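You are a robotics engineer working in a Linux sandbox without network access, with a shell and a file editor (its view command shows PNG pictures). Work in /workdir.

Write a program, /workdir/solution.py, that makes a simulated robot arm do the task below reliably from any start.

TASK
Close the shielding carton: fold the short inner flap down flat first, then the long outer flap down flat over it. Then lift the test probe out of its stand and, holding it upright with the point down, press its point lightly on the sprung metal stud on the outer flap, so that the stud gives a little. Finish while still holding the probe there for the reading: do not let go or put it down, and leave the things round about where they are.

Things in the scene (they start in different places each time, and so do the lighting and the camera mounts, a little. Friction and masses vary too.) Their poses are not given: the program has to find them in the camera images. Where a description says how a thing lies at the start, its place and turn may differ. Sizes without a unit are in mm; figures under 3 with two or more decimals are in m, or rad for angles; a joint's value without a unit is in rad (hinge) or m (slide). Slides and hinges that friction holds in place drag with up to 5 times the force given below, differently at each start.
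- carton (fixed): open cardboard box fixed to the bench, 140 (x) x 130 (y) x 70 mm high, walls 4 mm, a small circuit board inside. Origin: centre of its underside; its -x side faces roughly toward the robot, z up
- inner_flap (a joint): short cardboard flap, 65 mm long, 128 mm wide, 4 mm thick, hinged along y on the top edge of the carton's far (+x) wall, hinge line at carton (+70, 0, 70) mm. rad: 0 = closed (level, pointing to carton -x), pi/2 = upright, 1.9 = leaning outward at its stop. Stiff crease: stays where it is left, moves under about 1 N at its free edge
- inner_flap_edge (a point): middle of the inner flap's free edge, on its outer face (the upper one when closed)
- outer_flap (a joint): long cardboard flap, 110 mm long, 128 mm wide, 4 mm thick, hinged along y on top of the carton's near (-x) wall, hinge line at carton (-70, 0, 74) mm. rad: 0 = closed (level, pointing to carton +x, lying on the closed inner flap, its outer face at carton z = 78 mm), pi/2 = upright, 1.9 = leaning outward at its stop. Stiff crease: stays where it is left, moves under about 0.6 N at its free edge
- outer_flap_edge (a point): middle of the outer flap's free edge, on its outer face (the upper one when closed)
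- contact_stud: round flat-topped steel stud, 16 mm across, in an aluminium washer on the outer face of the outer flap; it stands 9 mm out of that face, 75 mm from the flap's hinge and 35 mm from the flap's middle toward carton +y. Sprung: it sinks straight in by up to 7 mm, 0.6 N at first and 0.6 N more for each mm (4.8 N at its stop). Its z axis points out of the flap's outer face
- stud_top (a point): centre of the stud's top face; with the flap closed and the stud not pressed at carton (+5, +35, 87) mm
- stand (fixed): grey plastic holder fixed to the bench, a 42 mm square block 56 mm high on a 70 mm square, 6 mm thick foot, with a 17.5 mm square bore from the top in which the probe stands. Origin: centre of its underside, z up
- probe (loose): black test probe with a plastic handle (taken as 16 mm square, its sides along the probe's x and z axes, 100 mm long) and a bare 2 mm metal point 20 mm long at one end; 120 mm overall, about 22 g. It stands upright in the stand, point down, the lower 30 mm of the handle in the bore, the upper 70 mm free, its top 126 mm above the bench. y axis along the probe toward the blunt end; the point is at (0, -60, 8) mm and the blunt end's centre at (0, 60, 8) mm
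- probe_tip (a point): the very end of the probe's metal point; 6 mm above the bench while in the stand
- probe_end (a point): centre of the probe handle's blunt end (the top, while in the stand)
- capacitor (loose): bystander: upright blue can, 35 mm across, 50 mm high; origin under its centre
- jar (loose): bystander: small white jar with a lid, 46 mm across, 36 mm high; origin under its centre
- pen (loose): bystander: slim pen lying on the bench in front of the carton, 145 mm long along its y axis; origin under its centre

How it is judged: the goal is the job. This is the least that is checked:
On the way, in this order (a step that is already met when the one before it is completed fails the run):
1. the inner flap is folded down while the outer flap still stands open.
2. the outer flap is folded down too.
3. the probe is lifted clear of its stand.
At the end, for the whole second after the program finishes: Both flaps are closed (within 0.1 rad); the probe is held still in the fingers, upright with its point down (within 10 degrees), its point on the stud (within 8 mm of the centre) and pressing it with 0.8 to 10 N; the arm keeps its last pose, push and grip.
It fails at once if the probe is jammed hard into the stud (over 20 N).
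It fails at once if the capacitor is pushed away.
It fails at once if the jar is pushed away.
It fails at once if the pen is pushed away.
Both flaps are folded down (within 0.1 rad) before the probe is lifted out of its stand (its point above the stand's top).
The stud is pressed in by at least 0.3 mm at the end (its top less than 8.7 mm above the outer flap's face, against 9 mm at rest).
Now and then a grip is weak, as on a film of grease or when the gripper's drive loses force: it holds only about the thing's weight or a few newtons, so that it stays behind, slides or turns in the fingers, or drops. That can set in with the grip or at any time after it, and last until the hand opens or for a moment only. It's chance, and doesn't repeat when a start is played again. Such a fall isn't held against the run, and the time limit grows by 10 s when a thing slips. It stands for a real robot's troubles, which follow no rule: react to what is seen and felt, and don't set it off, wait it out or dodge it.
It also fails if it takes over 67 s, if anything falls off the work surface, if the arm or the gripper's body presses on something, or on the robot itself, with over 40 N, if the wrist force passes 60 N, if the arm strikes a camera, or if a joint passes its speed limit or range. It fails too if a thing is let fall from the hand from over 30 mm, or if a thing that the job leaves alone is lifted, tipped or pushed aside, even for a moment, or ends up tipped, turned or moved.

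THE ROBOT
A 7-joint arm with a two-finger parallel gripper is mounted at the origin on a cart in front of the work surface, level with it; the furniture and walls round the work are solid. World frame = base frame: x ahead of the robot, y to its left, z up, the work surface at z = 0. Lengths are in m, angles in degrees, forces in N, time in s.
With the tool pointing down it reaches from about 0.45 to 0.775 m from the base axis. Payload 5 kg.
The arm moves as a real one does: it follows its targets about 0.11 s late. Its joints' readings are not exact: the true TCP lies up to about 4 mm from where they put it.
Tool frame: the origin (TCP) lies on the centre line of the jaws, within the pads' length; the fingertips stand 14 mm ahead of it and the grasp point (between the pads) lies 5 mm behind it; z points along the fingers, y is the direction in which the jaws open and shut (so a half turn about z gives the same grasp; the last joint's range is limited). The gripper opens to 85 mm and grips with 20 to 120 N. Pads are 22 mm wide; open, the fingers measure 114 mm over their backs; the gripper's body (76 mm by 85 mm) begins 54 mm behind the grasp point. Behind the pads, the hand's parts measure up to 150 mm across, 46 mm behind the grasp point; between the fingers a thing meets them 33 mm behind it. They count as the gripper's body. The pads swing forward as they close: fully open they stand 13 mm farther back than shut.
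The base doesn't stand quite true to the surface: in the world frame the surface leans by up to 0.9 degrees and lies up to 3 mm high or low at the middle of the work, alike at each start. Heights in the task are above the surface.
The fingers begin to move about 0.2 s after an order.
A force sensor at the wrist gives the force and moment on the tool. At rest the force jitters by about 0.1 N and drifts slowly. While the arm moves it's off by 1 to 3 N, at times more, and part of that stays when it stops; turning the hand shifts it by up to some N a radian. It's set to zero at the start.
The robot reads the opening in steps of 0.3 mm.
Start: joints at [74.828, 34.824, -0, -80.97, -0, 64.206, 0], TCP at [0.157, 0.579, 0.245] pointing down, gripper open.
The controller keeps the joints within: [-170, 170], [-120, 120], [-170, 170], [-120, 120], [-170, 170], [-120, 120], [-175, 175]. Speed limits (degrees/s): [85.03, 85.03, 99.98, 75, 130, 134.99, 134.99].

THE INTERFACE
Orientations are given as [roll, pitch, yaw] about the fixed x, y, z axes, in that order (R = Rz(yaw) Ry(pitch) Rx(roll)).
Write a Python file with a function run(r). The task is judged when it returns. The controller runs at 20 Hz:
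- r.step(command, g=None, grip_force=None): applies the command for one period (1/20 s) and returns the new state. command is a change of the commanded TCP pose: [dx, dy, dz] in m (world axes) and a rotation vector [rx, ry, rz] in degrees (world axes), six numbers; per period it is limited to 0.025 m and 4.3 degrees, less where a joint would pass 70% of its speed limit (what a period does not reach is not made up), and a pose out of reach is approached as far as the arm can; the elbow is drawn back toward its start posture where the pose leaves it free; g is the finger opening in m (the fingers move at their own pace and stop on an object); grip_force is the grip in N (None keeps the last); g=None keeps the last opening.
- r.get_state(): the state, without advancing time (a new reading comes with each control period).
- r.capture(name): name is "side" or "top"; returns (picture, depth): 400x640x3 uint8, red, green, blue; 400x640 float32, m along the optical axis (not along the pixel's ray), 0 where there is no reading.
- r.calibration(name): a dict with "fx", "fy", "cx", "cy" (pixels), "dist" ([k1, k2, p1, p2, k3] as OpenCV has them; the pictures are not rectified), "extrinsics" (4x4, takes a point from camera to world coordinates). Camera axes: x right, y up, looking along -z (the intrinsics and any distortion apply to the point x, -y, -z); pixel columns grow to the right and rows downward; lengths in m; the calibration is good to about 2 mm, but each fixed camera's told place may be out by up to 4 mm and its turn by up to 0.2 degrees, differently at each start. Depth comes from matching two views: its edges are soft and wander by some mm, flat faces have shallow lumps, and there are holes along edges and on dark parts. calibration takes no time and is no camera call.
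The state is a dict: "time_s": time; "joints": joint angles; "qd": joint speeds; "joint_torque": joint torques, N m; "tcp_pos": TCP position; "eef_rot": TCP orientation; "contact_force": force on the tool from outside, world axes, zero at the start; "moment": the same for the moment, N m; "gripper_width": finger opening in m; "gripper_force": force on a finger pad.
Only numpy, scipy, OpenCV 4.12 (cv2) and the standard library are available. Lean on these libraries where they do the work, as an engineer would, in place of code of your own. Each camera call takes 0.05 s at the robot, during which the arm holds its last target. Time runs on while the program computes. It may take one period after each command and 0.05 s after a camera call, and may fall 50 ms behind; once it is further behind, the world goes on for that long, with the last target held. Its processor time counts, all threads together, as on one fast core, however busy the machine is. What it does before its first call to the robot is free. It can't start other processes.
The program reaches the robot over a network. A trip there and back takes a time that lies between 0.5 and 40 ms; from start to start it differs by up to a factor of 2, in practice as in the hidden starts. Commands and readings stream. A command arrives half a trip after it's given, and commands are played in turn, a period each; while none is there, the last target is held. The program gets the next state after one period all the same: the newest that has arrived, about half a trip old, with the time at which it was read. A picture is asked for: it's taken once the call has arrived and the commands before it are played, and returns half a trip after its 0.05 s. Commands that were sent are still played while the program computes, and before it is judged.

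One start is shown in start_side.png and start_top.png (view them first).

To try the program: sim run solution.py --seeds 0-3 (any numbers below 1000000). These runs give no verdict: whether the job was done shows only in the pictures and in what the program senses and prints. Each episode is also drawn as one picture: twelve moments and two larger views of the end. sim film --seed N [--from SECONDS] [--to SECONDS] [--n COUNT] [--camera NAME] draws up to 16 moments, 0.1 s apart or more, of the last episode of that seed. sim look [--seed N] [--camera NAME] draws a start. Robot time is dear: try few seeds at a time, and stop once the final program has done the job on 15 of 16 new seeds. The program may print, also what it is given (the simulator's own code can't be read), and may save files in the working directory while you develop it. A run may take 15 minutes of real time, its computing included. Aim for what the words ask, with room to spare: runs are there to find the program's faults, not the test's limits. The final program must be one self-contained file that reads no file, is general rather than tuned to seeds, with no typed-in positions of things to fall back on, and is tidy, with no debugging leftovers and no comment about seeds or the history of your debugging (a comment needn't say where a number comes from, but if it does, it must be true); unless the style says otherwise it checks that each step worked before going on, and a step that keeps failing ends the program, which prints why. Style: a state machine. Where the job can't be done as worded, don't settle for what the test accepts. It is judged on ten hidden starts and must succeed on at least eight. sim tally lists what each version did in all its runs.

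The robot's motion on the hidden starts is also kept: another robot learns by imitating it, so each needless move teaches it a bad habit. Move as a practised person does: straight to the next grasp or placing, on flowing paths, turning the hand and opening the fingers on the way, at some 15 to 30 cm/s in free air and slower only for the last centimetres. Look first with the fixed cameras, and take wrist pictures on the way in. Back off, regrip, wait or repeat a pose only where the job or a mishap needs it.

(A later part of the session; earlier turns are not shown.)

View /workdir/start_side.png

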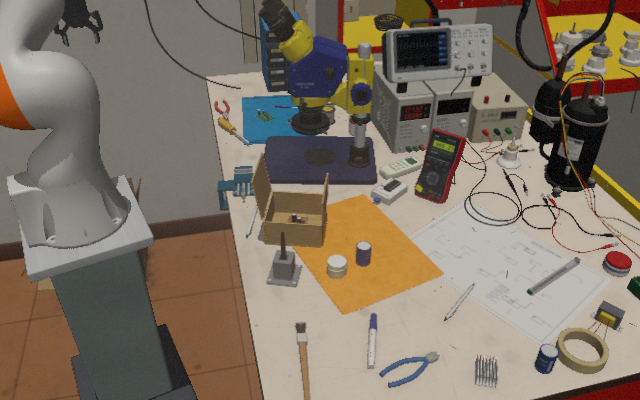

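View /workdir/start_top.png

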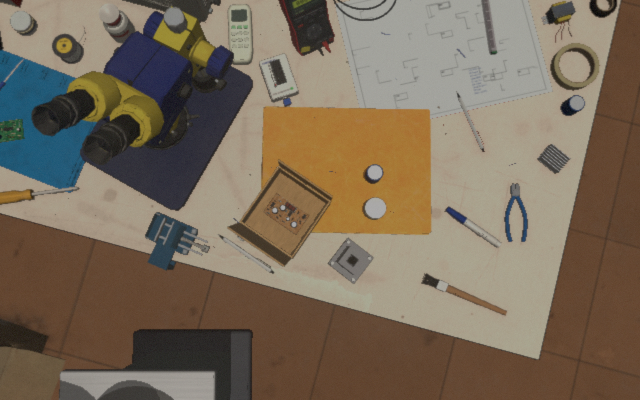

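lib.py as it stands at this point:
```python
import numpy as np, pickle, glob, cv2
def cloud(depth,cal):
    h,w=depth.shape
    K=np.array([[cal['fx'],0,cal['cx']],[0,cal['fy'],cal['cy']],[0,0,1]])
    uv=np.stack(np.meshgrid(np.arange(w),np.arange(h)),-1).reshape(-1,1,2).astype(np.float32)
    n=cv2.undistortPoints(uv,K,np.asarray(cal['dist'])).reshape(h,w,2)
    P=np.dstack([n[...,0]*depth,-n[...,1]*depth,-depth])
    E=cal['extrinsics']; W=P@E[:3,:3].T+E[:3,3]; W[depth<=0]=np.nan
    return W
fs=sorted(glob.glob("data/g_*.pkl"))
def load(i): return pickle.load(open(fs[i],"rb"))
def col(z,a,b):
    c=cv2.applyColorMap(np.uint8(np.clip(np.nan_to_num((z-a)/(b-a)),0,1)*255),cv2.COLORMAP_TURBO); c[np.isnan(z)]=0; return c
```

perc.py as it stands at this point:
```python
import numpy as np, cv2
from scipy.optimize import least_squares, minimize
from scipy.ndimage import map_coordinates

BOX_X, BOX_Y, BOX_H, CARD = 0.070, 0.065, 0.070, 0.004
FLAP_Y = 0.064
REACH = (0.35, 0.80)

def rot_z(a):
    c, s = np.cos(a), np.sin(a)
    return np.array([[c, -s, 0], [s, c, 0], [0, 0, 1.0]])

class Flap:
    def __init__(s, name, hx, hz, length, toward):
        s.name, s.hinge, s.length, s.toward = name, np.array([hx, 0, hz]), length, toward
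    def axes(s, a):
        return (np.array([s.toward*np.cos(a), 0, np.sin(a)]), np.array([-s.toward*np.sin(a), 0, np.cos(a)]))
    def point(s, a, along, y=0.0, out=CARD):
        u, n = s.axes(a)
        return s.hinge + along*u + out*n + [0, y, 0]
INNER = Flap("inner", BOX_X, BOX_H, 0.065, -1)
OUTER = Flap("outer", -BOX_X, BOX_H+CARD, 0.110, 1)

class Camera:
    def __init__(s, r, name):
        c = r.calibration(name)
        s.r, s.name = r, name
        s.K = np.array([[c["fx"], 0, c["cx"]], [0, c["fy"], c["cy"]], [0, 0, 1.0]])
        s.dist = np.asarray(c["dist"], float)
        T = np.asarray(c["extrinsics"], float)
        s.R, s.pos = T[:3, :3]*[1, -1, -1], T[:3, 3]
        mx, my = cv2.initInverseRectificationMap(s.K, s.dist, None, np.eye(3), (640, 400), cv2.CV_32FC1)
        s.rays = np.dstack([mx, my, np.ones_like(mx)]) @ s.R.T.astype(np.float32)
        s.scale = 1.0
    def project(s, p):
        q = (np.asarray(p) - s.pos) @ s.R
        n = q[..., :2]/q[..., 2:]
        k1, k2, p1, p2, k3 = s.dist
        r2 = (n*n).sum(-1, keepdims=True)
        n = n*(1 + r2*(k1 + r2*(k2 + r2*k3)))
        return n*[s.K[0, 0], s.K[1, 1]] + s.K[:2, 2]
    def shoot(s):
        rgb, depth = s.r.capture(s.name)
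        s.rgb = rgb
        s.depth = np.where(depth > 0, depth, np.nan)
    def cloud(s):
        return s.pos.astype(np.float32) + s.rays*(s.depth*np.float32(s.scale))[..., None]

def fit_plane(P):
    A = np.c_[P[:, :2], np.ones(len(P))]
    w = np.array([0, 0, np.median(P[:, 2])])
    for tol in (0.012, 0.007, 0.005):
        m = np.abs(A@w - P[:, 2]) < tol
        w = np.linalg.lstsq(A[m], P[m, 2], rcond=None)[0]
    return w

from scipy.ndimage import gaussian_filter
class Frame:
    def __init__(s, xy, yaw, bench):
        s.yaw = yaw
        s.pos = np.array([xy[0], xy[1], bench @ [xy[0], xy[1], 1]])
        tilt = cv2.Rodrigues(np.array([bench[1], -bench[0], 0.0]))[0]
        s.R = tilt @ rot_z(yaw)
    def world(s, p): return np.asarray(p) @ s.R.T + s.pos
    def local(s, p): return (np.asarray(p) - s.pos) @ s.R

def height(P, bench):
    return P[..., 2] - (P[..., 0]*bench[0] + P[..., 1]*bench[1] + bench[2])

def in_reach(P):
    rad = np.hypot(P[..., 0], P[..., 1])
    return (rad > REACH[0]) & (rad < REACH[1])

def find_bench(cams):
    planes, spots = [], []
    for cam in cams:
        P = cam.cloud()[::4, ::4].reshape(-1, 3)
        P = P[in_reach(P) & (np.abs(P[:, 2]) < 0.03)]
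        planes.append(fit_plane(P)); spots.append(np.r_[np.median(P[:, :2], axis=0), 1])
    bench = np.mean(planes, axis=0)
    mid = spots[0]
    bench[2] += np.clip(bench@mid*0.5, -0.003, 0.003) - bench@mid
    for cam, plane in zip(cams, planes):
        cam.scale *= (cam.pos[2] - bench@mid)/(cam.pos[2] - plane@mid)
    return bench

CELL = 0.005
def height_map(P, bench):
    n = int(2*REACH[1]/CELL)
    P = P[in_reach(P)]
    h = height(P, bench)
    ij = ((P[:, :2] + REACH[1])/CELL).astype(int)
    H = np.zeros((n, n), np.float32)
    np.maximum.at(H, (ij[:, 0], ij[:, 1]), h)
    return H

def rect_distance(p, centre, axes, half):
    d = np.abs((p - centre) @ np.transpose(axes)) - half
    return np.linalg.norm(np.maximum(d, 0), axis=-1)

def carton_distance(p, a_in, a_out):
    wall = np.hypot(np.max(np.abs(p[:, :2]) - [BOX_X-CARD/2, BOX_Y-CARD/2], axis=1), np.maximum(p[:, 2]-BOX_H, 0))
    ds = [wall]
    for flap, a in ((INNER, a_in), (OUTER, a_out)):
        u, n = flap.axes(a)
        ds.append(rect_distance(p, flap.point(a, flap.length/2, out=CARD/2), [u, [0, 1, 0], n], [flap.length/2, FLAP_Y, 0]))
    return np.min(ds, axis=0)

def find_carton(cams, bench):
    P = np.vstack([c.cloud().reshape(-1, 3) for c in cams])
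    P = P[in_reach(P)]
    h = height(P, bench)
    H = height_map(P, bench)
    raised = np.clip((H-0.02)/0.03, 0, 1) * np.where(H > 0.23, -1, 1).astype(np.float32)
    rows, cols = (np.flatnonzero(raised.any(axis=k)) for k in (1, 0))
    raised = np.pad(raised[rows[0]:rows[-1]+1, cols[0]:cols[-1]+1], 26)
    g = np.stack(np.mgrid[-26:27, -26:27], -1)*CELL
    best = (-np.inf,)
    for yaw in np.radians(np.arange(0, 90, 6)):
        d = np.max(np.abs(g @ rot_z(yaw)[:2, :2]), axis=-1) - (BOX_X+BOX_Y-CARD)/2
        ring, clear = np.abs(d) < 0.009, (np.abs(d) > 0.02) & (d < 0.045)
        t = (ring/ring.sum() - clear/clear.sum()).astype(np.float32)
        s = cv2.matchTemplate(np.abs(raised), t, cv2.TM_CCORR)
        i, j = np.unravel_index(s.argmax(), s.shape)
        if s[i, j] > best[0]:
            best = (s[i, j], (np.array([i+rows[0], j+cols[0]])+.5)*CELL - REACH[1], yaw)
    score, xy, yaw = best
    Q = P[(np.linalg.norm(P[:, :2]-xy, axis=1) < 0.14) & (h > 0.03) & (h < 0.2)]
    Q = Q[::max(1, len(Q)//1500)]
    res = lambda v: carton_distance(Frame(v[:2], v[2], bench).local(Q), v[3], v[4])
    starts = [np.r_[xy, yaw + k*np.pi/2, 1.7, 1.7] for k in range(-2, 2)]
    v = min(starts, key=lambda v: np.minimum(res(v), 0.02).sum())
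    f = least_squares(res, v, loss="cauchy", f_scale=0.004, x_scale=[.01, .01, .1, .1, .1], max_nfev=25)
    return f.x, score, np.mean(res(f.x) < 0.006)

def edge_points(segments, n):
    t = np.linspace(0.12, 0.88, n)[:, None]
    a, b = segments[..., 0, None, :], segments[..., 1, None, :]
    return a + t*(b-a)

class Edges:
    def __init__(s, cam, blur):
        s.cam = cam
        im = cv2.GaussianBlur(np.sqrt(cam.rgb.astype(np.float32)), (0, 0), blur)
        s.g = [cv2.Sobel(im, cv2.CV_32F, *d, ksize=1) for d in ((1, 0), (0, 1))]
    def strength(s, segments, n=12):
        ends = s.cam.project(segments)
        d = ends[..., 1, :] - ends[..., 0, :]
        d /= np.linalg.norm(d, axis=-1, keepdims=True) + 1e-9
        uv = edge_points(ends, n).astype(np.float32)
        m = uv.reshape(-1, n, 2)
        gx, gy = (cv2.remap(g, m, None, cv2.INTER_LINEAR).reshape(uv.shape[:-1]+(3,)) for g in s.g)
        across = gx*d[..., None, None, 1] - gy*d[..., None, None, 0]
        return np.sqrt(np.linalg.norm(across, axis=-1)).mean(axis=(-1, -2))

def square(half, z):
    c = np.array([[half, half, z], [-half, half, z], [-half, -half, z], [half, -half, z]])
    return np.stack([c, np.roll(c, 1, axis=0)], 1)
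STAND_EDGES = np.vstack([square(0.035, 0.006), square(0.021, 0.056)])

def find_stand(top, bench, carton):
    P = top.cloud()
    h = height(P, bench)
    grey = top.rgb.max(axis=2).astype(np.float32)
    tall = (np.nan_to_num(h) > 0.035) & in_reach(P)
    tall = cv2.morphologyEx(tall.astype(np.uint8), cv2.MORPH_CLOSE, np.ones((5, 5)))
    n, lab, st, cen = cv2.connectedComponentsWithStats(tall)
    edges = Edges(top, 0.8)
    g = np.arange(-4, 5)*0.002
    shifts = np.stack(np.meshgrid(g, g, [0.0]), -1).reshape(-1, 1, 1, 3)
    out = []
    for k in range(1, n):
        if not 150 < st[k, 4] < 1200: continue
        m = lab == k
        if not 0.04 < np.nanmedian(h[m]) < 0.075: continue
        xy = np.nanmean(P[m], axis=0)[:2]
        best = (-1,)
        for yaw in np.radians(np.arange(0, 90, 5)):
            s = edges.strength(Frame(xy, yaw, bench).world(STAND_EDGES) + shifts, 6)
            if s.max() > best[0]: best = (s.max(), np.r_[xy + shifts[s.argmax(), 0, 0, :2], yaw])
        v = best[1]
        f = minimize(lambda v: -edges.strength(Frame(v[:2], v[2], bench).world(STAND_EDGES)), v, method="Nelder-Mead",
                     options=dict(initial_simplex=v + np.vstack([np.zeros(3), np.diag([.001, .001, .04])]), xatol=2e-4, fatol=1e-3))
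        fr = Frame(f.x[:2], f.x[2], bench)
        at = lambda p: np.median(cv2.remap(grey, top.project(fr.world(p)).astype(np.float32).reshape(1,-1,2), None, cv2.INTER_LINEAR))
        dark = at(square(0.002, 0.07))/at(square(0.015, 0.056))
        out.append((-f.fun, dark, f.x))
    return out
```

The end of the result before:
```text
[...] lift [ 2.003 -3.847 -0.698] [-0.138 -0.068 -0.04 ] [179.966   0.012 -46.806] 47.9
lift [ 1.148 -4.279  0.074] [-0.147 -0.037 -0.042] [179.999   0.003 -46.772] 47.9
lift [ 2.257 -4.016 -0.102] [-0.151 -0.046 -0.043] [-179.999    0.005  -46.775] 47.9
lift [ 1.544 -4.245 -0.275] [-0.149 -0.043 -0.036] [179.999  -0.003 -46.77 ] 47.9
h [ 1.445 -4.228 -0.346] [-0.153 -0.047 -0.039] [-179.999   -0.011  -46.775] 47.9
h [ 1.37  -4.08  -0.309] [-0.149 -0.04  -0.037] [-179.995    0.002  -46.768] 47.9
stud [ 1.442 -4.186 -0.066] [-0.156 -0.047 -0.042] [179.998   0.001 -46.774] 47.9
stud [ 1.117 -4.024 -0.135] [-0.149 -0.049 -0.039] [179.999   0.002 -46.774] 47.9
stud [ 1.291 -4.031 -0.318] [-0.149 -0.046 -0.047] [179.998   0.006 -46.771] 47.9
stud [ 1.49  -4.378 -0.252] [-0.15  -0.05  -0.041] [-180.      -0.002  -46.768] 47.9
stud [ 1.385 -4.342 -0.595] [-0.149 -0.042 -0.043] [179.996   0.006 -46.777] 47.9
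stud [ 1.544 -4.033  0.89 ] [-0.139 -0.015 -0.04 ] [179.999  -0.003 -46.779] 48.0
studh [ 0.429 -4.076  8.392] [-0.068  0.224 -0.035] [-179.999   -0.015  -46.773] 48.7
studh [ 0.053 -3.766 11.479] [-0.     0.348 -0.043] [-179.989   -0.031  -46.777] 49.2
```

```bash
cd /workdir; cat > solution.py <<'E'
"""Close the carton's two flaps, then hold the test probe on the sprung stud.

The fixed cameras find the carton and the stand. The shut fingertips fold each flap along its
arc until they feel it lie flat. The probe is then moved by the stand-to-stud offset seen in the
top camera, so that errors common to both places cancel, and is pressed on by feel.
Lengths are in m, angles in rad, forces in N.
"""
from collections import Counter
from enum import Enum, auto

import cv2
import numpy as np
from scipy.interpolate import CubicHermiteSpline
from scipy.optimize import least_squares, minimize
from scipy.spatial import cKDTree
from scipy.spatial.transform import Rotation

UP = np.array([0.0, 0.0, 1.0])

# The things
BOX_X, BOX_Y, BOX_H, CARD = 0.070, 0.065, 0.070, 0.004  # half length, half width, height, wall
FLAP_Y, FLAP_STOP = 0.064, 1.9
LID_Z = BOX_H + 2 * CARD
STUD = np.array([0.005, 0.035, 0.087])
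WASHER_RADIUS = 0.012
STAND_H, FOOT_H = 0.056, 0.006
PROBE_LENGTH, POINT_LENGTH, HANDLE_WIDTH = 0.120, 0.020, 0.016

# The robot
DT = 0.05
REACH = (0.35, 0.80)
SHOULDER_Z, UPPER_ARM, FOREARM, WRIST_TO_TCP = 0.36, 0.42, 0.40, 0.2854
JOINT_SPEEDS = 0.6 * np.radians([85, 85, 75])  # base, shoulder, elbow
FINGERTIP, PAD_HALF, PALM = 0.014, 0.011, 0.038  # measured from the TCP

# The work
FAST, FOLD, NEAR = 0.30, 0.14, 0.08  # speeds, m/s
ACCELERATION, TURN_RATE = 0.7, 1.1
PUSH_Y = -0.025  # the flaps are pushed on the side away from the stud
GRASP_Z = 0.098  # TCP above the bench when it takes the probe
HOVER = 0.032  # the point is carried this far above the stud's top
OPENING = 0.042
GRIP_SOFT, GRIP, GRIP_HARD = 20, 50, 100
PRESS_FORCE = 1.8  # sinks the stud by 2 mm
MAX_TRIES = 5


class Failed(Exception):
    """The job cannot go on."""


def rot_z(angle):
    return Rotation.from_rotvec(angle * UP).as_matrix()


def pointing_down(yaw):
    return Rotation.from_euler("xyz", [np.pi, 0, yaw])


def bearing(p):
    return np.arctan2(p[1], p[0])


def unit(v):
    return v / np.linalg.norm(v)


class Frame:
    """Pose of a thing standing on the bench, whose plane is z = bench . (x, y, 1)."""

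    def __init__(self, x, y, yaw, bench):
        self.yaw = yaw
        self.pos = np.array([x, y, bench @ [x, y, 1]])
        self.axes = Rotation.from_rotvec([bench[1], -bench[0], 0]).as_matrix() @ rot_z(yaw)

    def world(self, p):
        return np.asarray(p) @ self.axes.T + self.pos

    def local(self, p):
        return (np.asarray(p) - self.pos) @ self.axes


class Flap:
    """A flap's geometry in the carton's frame; `toward` is the x direction it closes in."""

    def __init__(self, name, hinge, length, toward, push_radius):
        self.name, self.hinge, self.length = name, np.array(hinge), length
        self.toward, self.push_radius = toward, push_radius

    def axes(self, angle):
        """Rows: from hinge to free edge, along the hinge, out of the outer face."""
        c, s = np.cos(angle), np.sin(angle)
        return np.array([[self.toward * c, 0, s], [0, 1, 0], [-self.toward * s, 0, c]])

    def point(self, angle, radius, y=0.0, out=CARD):
        return self.hinge + np.array([radius, y, out]) @ self.axes(angle)

    def pushing_tcp(self, angle):
        """Where the TCP is when the fingertips' leading edge lies on the outer face."""
        return self.point(angle, self.push_radius, PUSH_Y) + [-self.toward * PAD_HALF, 0, FINGERTIP]


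INNER = Flap("inner", [BOX_X, 0, BOX_H], 0.065, -1, 0.048)
OUTER = Flap("outer", [-BOX_X, 0, BOX_H + CARD], 0.110, 1, 0.090)


# ---------------------------------------------------------------- vision

class Camera:
    """A fixed camera and its latest picture."""

    def __init__(self, robot, name):
        cal = robot.calibration(name)
        pose = np.array(cal["extrinsics"], float)
        self.robot, self.name = robot, name
        self.matrix = np.array([[cal["fx"], 0, cal["cx"]], [0, cal["fy"], cal["cy"]], [0, 0, 1]])
        self.dist = np.array(cal["dist"], float)
        self.axes, self.pos = pose[:3, :3] * [1, -1, -1], pose[:3, 3]
        x, y = cv2.initInverseRectificationMap(
            self.matrix, self.dist, None, np.eye(3), (640, 400), cv2.CV_32FC1)
        self.rays = np.dstack([x, y, np.ones_like(x)]) @ self.axes.T.astype(np.float32)
        self.depth_scale = 1.0
        self.rgb = self.depth = None

    def shoot(self):
        rgb, depth = self.robot.capture(self.name)
        self.rgb, self.depth = rgb.astype(np.float32), np.where(depth > 0, depth, np.nan)

    def cloud(self):
        return np.float32(self.pos) + self.rays * (self.depth * np.float32(self.depth_scale))[..., None]

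    def project(self, points):
        """Pixels of world points; the lenses' distortion is radial."""
        q = (np.asarray(points) - self.pos) @ self.axes
        n = q[..., :2] / q[..., 2:]
        r2 = (n * n).sum(-1, keepdims=True)
        k1, k2, _, _, k3 = self.dist
        return n * (1 + r2 * (k1 + r2 * (k2 + r2 * k3))) * np.diag(self.matrix)[:2] + self.matrix[:2, 2]

    def sample(self, image, points):
        """Values of an image at world points."""
        uv = np.float32(self.project(points))
        values = cv2.remap(image, uv.reshape(-1, uv.shape[-2], 2), None, cv2.INTER_LINEAR)
        return values.reshape(uv.shape[:-1] + image.shape[2:])


class Edges:
    """Colour gradients of a camera's picture, to score a model's edges against."""

    def __init__(self, camera):
        self.camera = camera
        image = cv2.GaussianBlur(np.sqrt(camera.rgb), (0, 0), 0.8)
        self.gradients = [cv2.Sobel(image, cv2.CV_32F, *d, ksize=1) for d in ((1, 0), (0, 1))]

    def strength(self, segments, samples=12):
        """Mean contrast across segments given as (..., count, 2 ends, xyz)."""
        t = np.linspace(0.12, 0.88, samples)[:, None]
        points = (1 - t) * segments[..., 0, None, :] + t * segments[..., 1, None, :]
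        along = np.diff(self.camera.project(segments), axis=-2)
        along /= np.linalg.norm(along, axis=-1, keepdims=True)
        gx, gy = (self.camera.sample(g, points) for g in self.gradients)
        across = gx * along[..., 1:] - gy * along[..., :1]
        return np.sqrt(np.linalg.norm(across, axis=-1)).mean(axis=(-1, -2))


def grid(reach, step):
    """Offsets (n, 2) filling a square."""
    line = np.arange(-reach, reach + step / 2, step)
    return np.stack(np.meshgrid(line, line), -1).reshape(-1, 2)


def square(half, z):
    corners = np.array([[half, half, z], [-half, half, z], [-half, -half, z], [half, -half, z]])
    return np.stack([corners, np.roll(corners, 1, axis=0)], 1)


STAND_EDGES = np.vstack([square(0.035, FOOT_H), square(0.021, STAND_H)])


def height(points, bench):
    return points[..., 2] - (points[..., 0] * bench[0] + points[..., 1] * bench[1] + bench[2])


def in_reach(points):
    radius = np.hypot(points[..., 0], points[..., 1])
    return (radius > REACH[0]) & (radius < REACH[1])


def find_bench(cameras):
    """Fit the bench's plane, and scale each camera's depth to agree with it."""
    planes, middles = [], []
    for camera in cameras:
        points = camera.cloud()[::4, ::4].reshape(-1, 3)
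        points = points[in_reach(points) & (np.abs(points[:, 2]) < 0.03)]
        rows = np.c_[points[:, :2], np.ones(len(points))]
        plane = np.median(points[:, 2]) * UP
        for tolerance in (0.012, 0.007, 0.005):
            near = np.abs(height(points, plane)) < tolerance
            plane = np.linalg.lstsq(rows[near], points[near, 2], rcond=None)[0]
        planes.append(plane)
        middles.append(np.median(rows, axis=0))
    bench, middle = np.mean(planes, axis=0), middles[0]
    # The cameras' depth is less certain than the bench's nominal height, so it counts for less.
    bench[2] += np.clip(0.3 * bench @ middle, -0.003, 0.003) - bench @ middle
    for camera, plane in zip(cameras, planes):
        camera.depth_scale *= (camera.pos[2] - bench @ middle) / (camera.pos[2] - plane @ middle)
    return bench


def find_stand(top, bench):
    """The small raised thing with the stand's square edges and a black centre, or None."""
    points = top.cloud()
    heights = height(points, bench)
    raised = np.uint8((heights > 0.035) & in_reach(points))
    raised = cv2.morphologyEx(raised, cv2.MORPH_CLOSE, np.ones((5, 5)))
    count, labels, stats, _ = cv2.connectedComponentsWithStats(raised)
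    edges, brightness = Edges(top), top.rgb.max(axis=2)
    shifts = grid(0.008, 0.002) @ np.eye(2, 3)
    yaws = np.radians(np.arange(0, 90, 5))
    best, best_score = None, 0.3
    for label in range(1, count):
        if not 150 < stats[label, cv2.CC_STAT_AREA] < 1200:
            continue
        blob = labels == label
        if not 0.04 < np.nanmedian(heights[blob]) < 0.08:
            continue
        xy = np.nanmean(points[blob], axis=0)[:2]
        scores = np.array([
            edges.strength(Frame(*xy, yaw, bench).world(STAND_EDGES) + shifts[:, None, None], 6)
            for yaw in yaws])
        i, j = np.unravel_index(scores.argmax(), scores.shape)
        start = np.r_[xy + shifts[j, :2], yaws[i]]
        simplex = start + np.vstack([np.zeros(3), np.diag([0.001, 0.001, 0.04])])
        fit = minimize(lambda v: -edges.strength(Frame(*v, bench).world(STAND_EDGES)), start,
                       method="Nelder-Mead",
                       options=dict(initial_simplex=simplex, xatol=2e-4, fatol=1e-3))
        stand = Frame(*fit.x, bench)
        centre, rim = (np.median(top.sample(brightness, stand.world(square(half, z))))
                       for half, z in ((0.002, 0.07), (0.015, STAND_H)))
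        score = -fit.fun * (1 - centre / rim)
        if score > best_score:
            best, best_score = stand, score
    return best


def dark_line(camera, points):
    """How much darker (0 to 1) the picture is at the points than on both sides of them."""
    brightness = camera.rgb.sum(axis=2) + 1
    aside = 0.011 * unit(np.cross(points.reshape(-1, 3)[0] - camera.pos, UP))
    left, middle, right = (camera.sample(brightness, points + k * aside) for k in (-1, 0, 1))
    return np.clip(1 - middle / np.minimum(left, right), 0, 1)


def register(top, side, stand):
    """Shift both cameras, and the stand with them, as little as makes them agree on it."""
    view = unit(stand.pos - side.pos)
    right = unit(np.cross(view, UP))
    across = np.array([right, np.cross(right, view)])
    offsets = grid(0.016, 0.001)
    shifts = offsets @ across
    score = Edges(side).strength(stand.world(STAND_EDGES) + shifts[:, None, None], 8)
    shaft = stand.world(np.outer(np.linspace(0.075, 0.120, 10), UP))
    score += 0.5 * dark_line(side, shaft + shifts[:, None]).mean(axis=1)
    move = np.linalg.pinv(np.c_[across[:, :2], -across]) @ offsets[score.argmax()]
    top.pos[:2] += move[:2]
    stand.pos[:2] += move[:2]
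    side.pos += move[2:]


def carton_distance(points, inner_angle, outer_angle):
    """Distance of points in the carton's frame from its walls and flaps."""
    outside = np.max(np.abs(points[:, :2]) - [BOX_X - CARD / 2, BOX_Y - CARD / 2], axis=1)
    distances = [np.hypot(outside, np.maximum(points[:, 2] - BOX_H, 0))]
    for flap, angle in ((INNER, inner_angle), (OUTER, outer_angle)):
        local = (points - flap.point(angle, flap.length / 2, out=CARD / 2)) @ flap.axes(angle).T
        beyond = np.maximum(np.abs(local) - [flap.length / 2, FLAP_Y, 0], 0)
        distances.append(np.linalg.norm(beyond, axis=1))
    return np.min(distances, axis=0)


def find_walls(points, heights):
    """Rough place and turn (modulo 90 degrees) of a raised square ring of the carton's size."""
    cell, margin = 0.005, 26
    corner = points[:, :2].min(axis=0)
    cells = ((points[:, :2] - corner) / cell).astype(int)
    raised = np.zeros(cells.max(axis=0) + 1, np.float32)
    np.maximum.at(raised, tuple(cells.T), np.float32(np.clip((heights - 0.02) / 0.03, 0, 1)))
    raised = np.pad(raised, margin)
    offsets = np.stack(np.mgrid[-margin:margin + 1, -margin:margin + 1], -1) * cell
    matches = []
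    for yaw in np.radians(np.arange(0, 90, 6)):
        outside = np.abs(offsets @ rot_z(yaw)[:2, :2]).max(axis=-1) - (BOX_X + BOX_Y - CARD) / 2
        wall, free = np.abs(outside) < 0.009, (np.abs(outside) > 0.02) & (outside < 0.045)
        template = np.float32(wall / wall.sum() - free / free.sum())
        _, score, _, (col, row) = cv2.minMaxLoc(cv2.matchTemplate(raised, template, cv2.TM_CCORR))
        matches.append((score, corner + (np.array([row, col]) + 0.5) * cell, yaw))
    return max(matches, key=lambda match: match[0])[1:]


def find_carton(cameras, bench):
    """The carton's frame and its flaps' angles, or None."""
    points = np.vstack([camera.cloud().reshape(-1, 3) for camera in cameras])
    points = points[in_reach(points) & (points[:, 2] > 0.02)]
    heights = height(points, bench)
    xy, yaw = find_walls(points, heights)
    points = points[(np.linalg.norm(points[:, :2] - xy, axis=1) < 0.14)
                    & (heights > 0.03) & (heights < 0.2)]
    points = points[::max(1, len(points) // 1500)]

    def misfit(v):
        return carton_distance(Frame(*v[:3], bench).local(points), *v[3:])

    starts = [np.r_[xy, yaw + k * np.pi / 2, 1.7, 1.7] for k in range(-2, 2)]
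    starts = [v for v in starts if np.cos(v[2] - bearing(xy)) > 0]
    start = min(starts, key=lambda v: np.minimum(misfit(v), 0.02).sum())
    v = least_squares(misfit, start, loss="cauchy", f_scale=0.004,
                      x_scale=[0.01, 0.01, 0.1, 0.1, 0.1], max_nfev=25).x
    if np.mean(misfit(v) < 0.006) < 0.45:
        return None
    return Frame(*v[:3], bench), {INNER: v[3], OUTER: v[4]}


def find_stud(top, carton):
    """Top of the stud on the closed carton, seen as a grey disc on brown card, or None."""
    greyness = top.rgb[..., 2] / (top.rgb[..., 0] + 1)
    spots = grid(0.019, 0.001)
    radius = np.linalg.norm(spots, axis=1)
    disc = radius < WASHER_RADIUS
    ring = (radius > WASHER_RADIUS + 0.001) & (radius < 0.019)
    template = np.float32(disc / disc.sum() - ring / ring.sum()).reshape(39, 39)
    patch = np.c_[grid(0.035, 0.001), np.zeros(71 * 71)] + [*STUD[:2], LID_Z + 0.002]
    patch = top.sample(greyness, carton.world(patch.reshape(71, 71, 3)))
    contrast = cv2.matchTemplate(patch, template, cv2.TM_CCORR).ravel()
    if contrast.max() < 0.12:
        return None
    weights = np.maximum(contrast - 0.8 * contrast.max(), 0)
    offset = np.average(grid(0.016, 0.001), axis=0, weights=weights)
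    return carton.world(STUD + [*offset, 0])


def find_held_probe(side, tip, axis, jaws):
    """Tip and axis of the probe near where it should be, or None.

    Between the pads it can slide along its axis, and shift and turn about the jaws' direction.
    """
    sideways = np.cross(jaws, axis)
    pivot = tip + (GRASP_Z - FOOT_H) * axis
    turns, shifts = (g.ravel() for g in np.meshgrid(
        np.radians(np.arange(-24, 25, 1.0)), np.arange(-0.003, 0.0031, 0.001)))
    axes = np.outer(np.cos(turns), axis) + np.outer(np.sin(turns), sideways)
    origins = pivot + np.outer(shifts, sideways)
    down = np.arange(0.034, 0.125, 0.001)
    darkness = dark_line(side, origins[:, None] - down[:, None] * axes[:, None])
    score = np.cumsum(np.minimum(darkness, 0.7) - 0.2, axis=1) - (600 * np.abs(shifts))[:, None]
    line, end = np.unravel_index(score.argmax(), score.shape)
    if score[line, end] < 2:
        return None
    return origins[line] - (down[end] + POINT_LENGTH) * axes[line], axes[line]
E
cat > t5.py <<'E'
from lib import load,glob,pickle,fs
from solution import *
import time
np.set_printoptions(precision=4,suppress=True,linewidth=200)
class R:
    def __init__(s,d): s.d=d
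    def calibration(s,n): return s.d[n+"_cal"]
    def capture(s,n): return s.d[n][0]
def cedges(ai,ao):
    c=np.array([[.07,.065,.07],[-.07,.065,.07],[-.07,-.065,.07],[.07,-.065,.07]])
    S=[np.stack([c,np.roll(c,1,0)],1)]
    for f,a in((INNER,ai),(OUTER,ao)):
        c=np.array([f.point(a,l,y,.002) for l,y in((0,.064),(f.length,.064),(f.length,-.064),(0,-.064))]);S.append(np.stack([c,np.roll(c,1,0)],1))
    return np.vstack(S)
def survey(r):
    cams=[Camera(r,n) for n in("top","side")]
    for c in cams:c.shoot()
    t=time.process_time();b=find_bench(cams);S=find_stand(cams[0],b);p=[c.pos.copy() for c in cams];register(*cams,S);C,A=find_carton(cams,b)
    print(C.pos,round(C.yaw,3),np.array(list(A.values())),S.pos,round(S.yaw,2),[(c.pos-q)*1000 for c,q in zip(cams,p)],round(time.process_time()-t,2))
    return cams,b,S,C,A
def draw(cams,S,C,A):
    ims=[]
    for c,sl in zip(cams,(np.s_[440:1100,800:1600],np.s_[520:1180,900:1500])):
        im=cv2.resize(np.uint8(c.rgb[...,::-1]),None,fx=4,fy=4,interpolation=cv2.INTER_CUBIC)
        for seg in np.vstack([C.world(cedges(*A.values())),S.world(STAND_EDGES)]):
            p=((c.project(seg)+.5)*4-.5).round().astype(int);cv2.line(im,tuple(p[0]),tuple(p[1]),(0,255,0),1)
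        ims.append(im[sl])
    return ims
if __name__=="__main__":
  ims=[]
  for i in range(8):
    cams,b,S,C,A=survey(R(load(i)));ims+=draw(cams,S,C,A)
  cv2.imwrite("t.png",cv2.resize(np.vstack([np.hstack(ims[k:k+4]) for k in range(0,16,4)]),None,fx=.7,fy=.7,interpolation=cv2.INTER_AREA))
  for f in sorted(glob.glob("data/m_*")):
    d=pickle.load(open(f,"rb"));r=R({n+"_cal":d["cal"][n] for n in d["cal"]})
    def at(tag): r.d.update({n:[d["pics"][tag,n]] for n in d["cal"]})
    at("0");cams,b,S,C,A=survey(r);at("1");cams[0].shoot();print("stud",C.local(find_stud(cams[0],C)))
    L=d["log"];g=[s for t,c,s in L if t=="grip"][-1];hs=[s for t,c,s in L if t=="h"];e=L[-1][2]
    hold=S.world([0,0,.006])-g["tcp_pos"];jaws=pointing_down(np.radians(g["eef_rot"][2])).apply([0,1,0])
    for tag,s in(("3",hs[3]),("4",hs[-1]),("5",e)):
        at(tag);cams[1].shoot();t=time.process_time();tip,ax=find_held_probe(cams[1],s["tcp_pos"]+hold,UP,jaws);print(tag,(tip-s["tcp_pos"]-hold)*1000,ax,time.process_time()-t)
E
python3 t5.py
```

View /workdir/t.png

```text
[ 0.5439 -0.2692  0.0014] -0.643 [1.7738 1.6162] [ 0.4513 -0.4004  0.0007] 0.64 [array([ 1.9995, -5.0678,  0.    ]), array([-1.9995,  5.0678,  4.1014])] 0.2
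[ 0.5416 -0.3373 -0.0002] -0.44 [1.7756 1.721 ] [ 0.473  -0.4852 -0.0005] 0.71 [array([-0.0336, -1.0577,  0.    ]), array([0.0336, 1.0577, 0.9908])] 0.15
[ 0.543  -0.2601  0.0016] -0.528 [1.2886 1.7054] [ 0.4877 -0.4086  0.0009] 0.49 [array([-1.7706,  0.9301,  0.    ]), array([ 1.7706, -0.9301,  0.    ])] 0.18
[ 0.5372 -0.3023 -0.0005] -0.791 [1.6273 1.555 ] [ 0.4547 -0.4339 -0.0011] 0.76 [array([-3.2895, -0.8712,  0.    ]), array([3.2895, 0.8712, 2.5761])] 0.19
[ 0.5623 -0.2757  0.0026] -1.038 [1.7025 1.6828] [ 0.4179 -0.3534  0.0008] -0.05 [array([-0.0575, -1.4597,  0.    ]), array([0.0575, 1.4597, 1.5957])] 0.17
[ 0.5433 -0.3377  0.0004] -0.795 [1.5941 1.5364] [ 0.4469 -0.4698 -0.0005] 0.32 [array([ 0.2203, -2.772 ,  0.    ]), array([-0.2203,  2.772 ,  2.4321])] 0.18
[ 0.5654 -0.2642 -0.0002] -0.399 [1.7144 1.7337] [ 0.5171 -0.4085 -0.0005] 0.98 [array([0.8895, 0.5488, 0.    ]), array([-0.8895, -0.5488, -1.0533])] 0.18
[ 0.5301 -0.2404  0.0008] -0.47 [1.3903 1.6362] [ 0.4658 -0.3761  0.0001] 1.12 [array([-2.6427,  0.2967,  0.    ]), array([ 2.6427, -0.2967,  1.0954])] 0.18
[ 0.5444 -0.2702  0.0017] -0.639 [1.7673 1.6632] [ 0.4513 -0.4003  0.0006] 0.64 [array([ 1.9992, -5.068 ,  0.    ]), array([-1.9992,  5.068 ,  4.1012])] 0.2
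stud [0.0043 0.0364 0.087 ]
3 [ 0.  0. -0.] [0. 0. 1.] 0.009491954000000025
4 [-0.9298  1.2443  3.0136] [ 0.0104 -0.014   0.9998] 0.009646283999999561
5 [-0.9402  1.2582  2.0137] [ 0.0104 -0.014   0.9998] 0.00963412300000055
[ 0.5377 -0.3024 -0.0003] -0.789 [1.6531 1.5364] [ 0.4551 -0.4342 -0.001 ] 0.75 [array([-2.8475, -1.1051,  0.    ]), array([2.8475, 1.1051, 2.5763])] 0.18
stud [0.0047 0.0356 0.087 ]
3 [ 1.1104 -1.1838 -0.9858] [-0.0119  0.0127  0.9998] 0.008864363999999902
4 [0. 0. 1.] [0. 0. 1.] 0.009235254000000026
5 [ 0.  0. -0.] [0. 0. 1.] 0.009187723000000148
```

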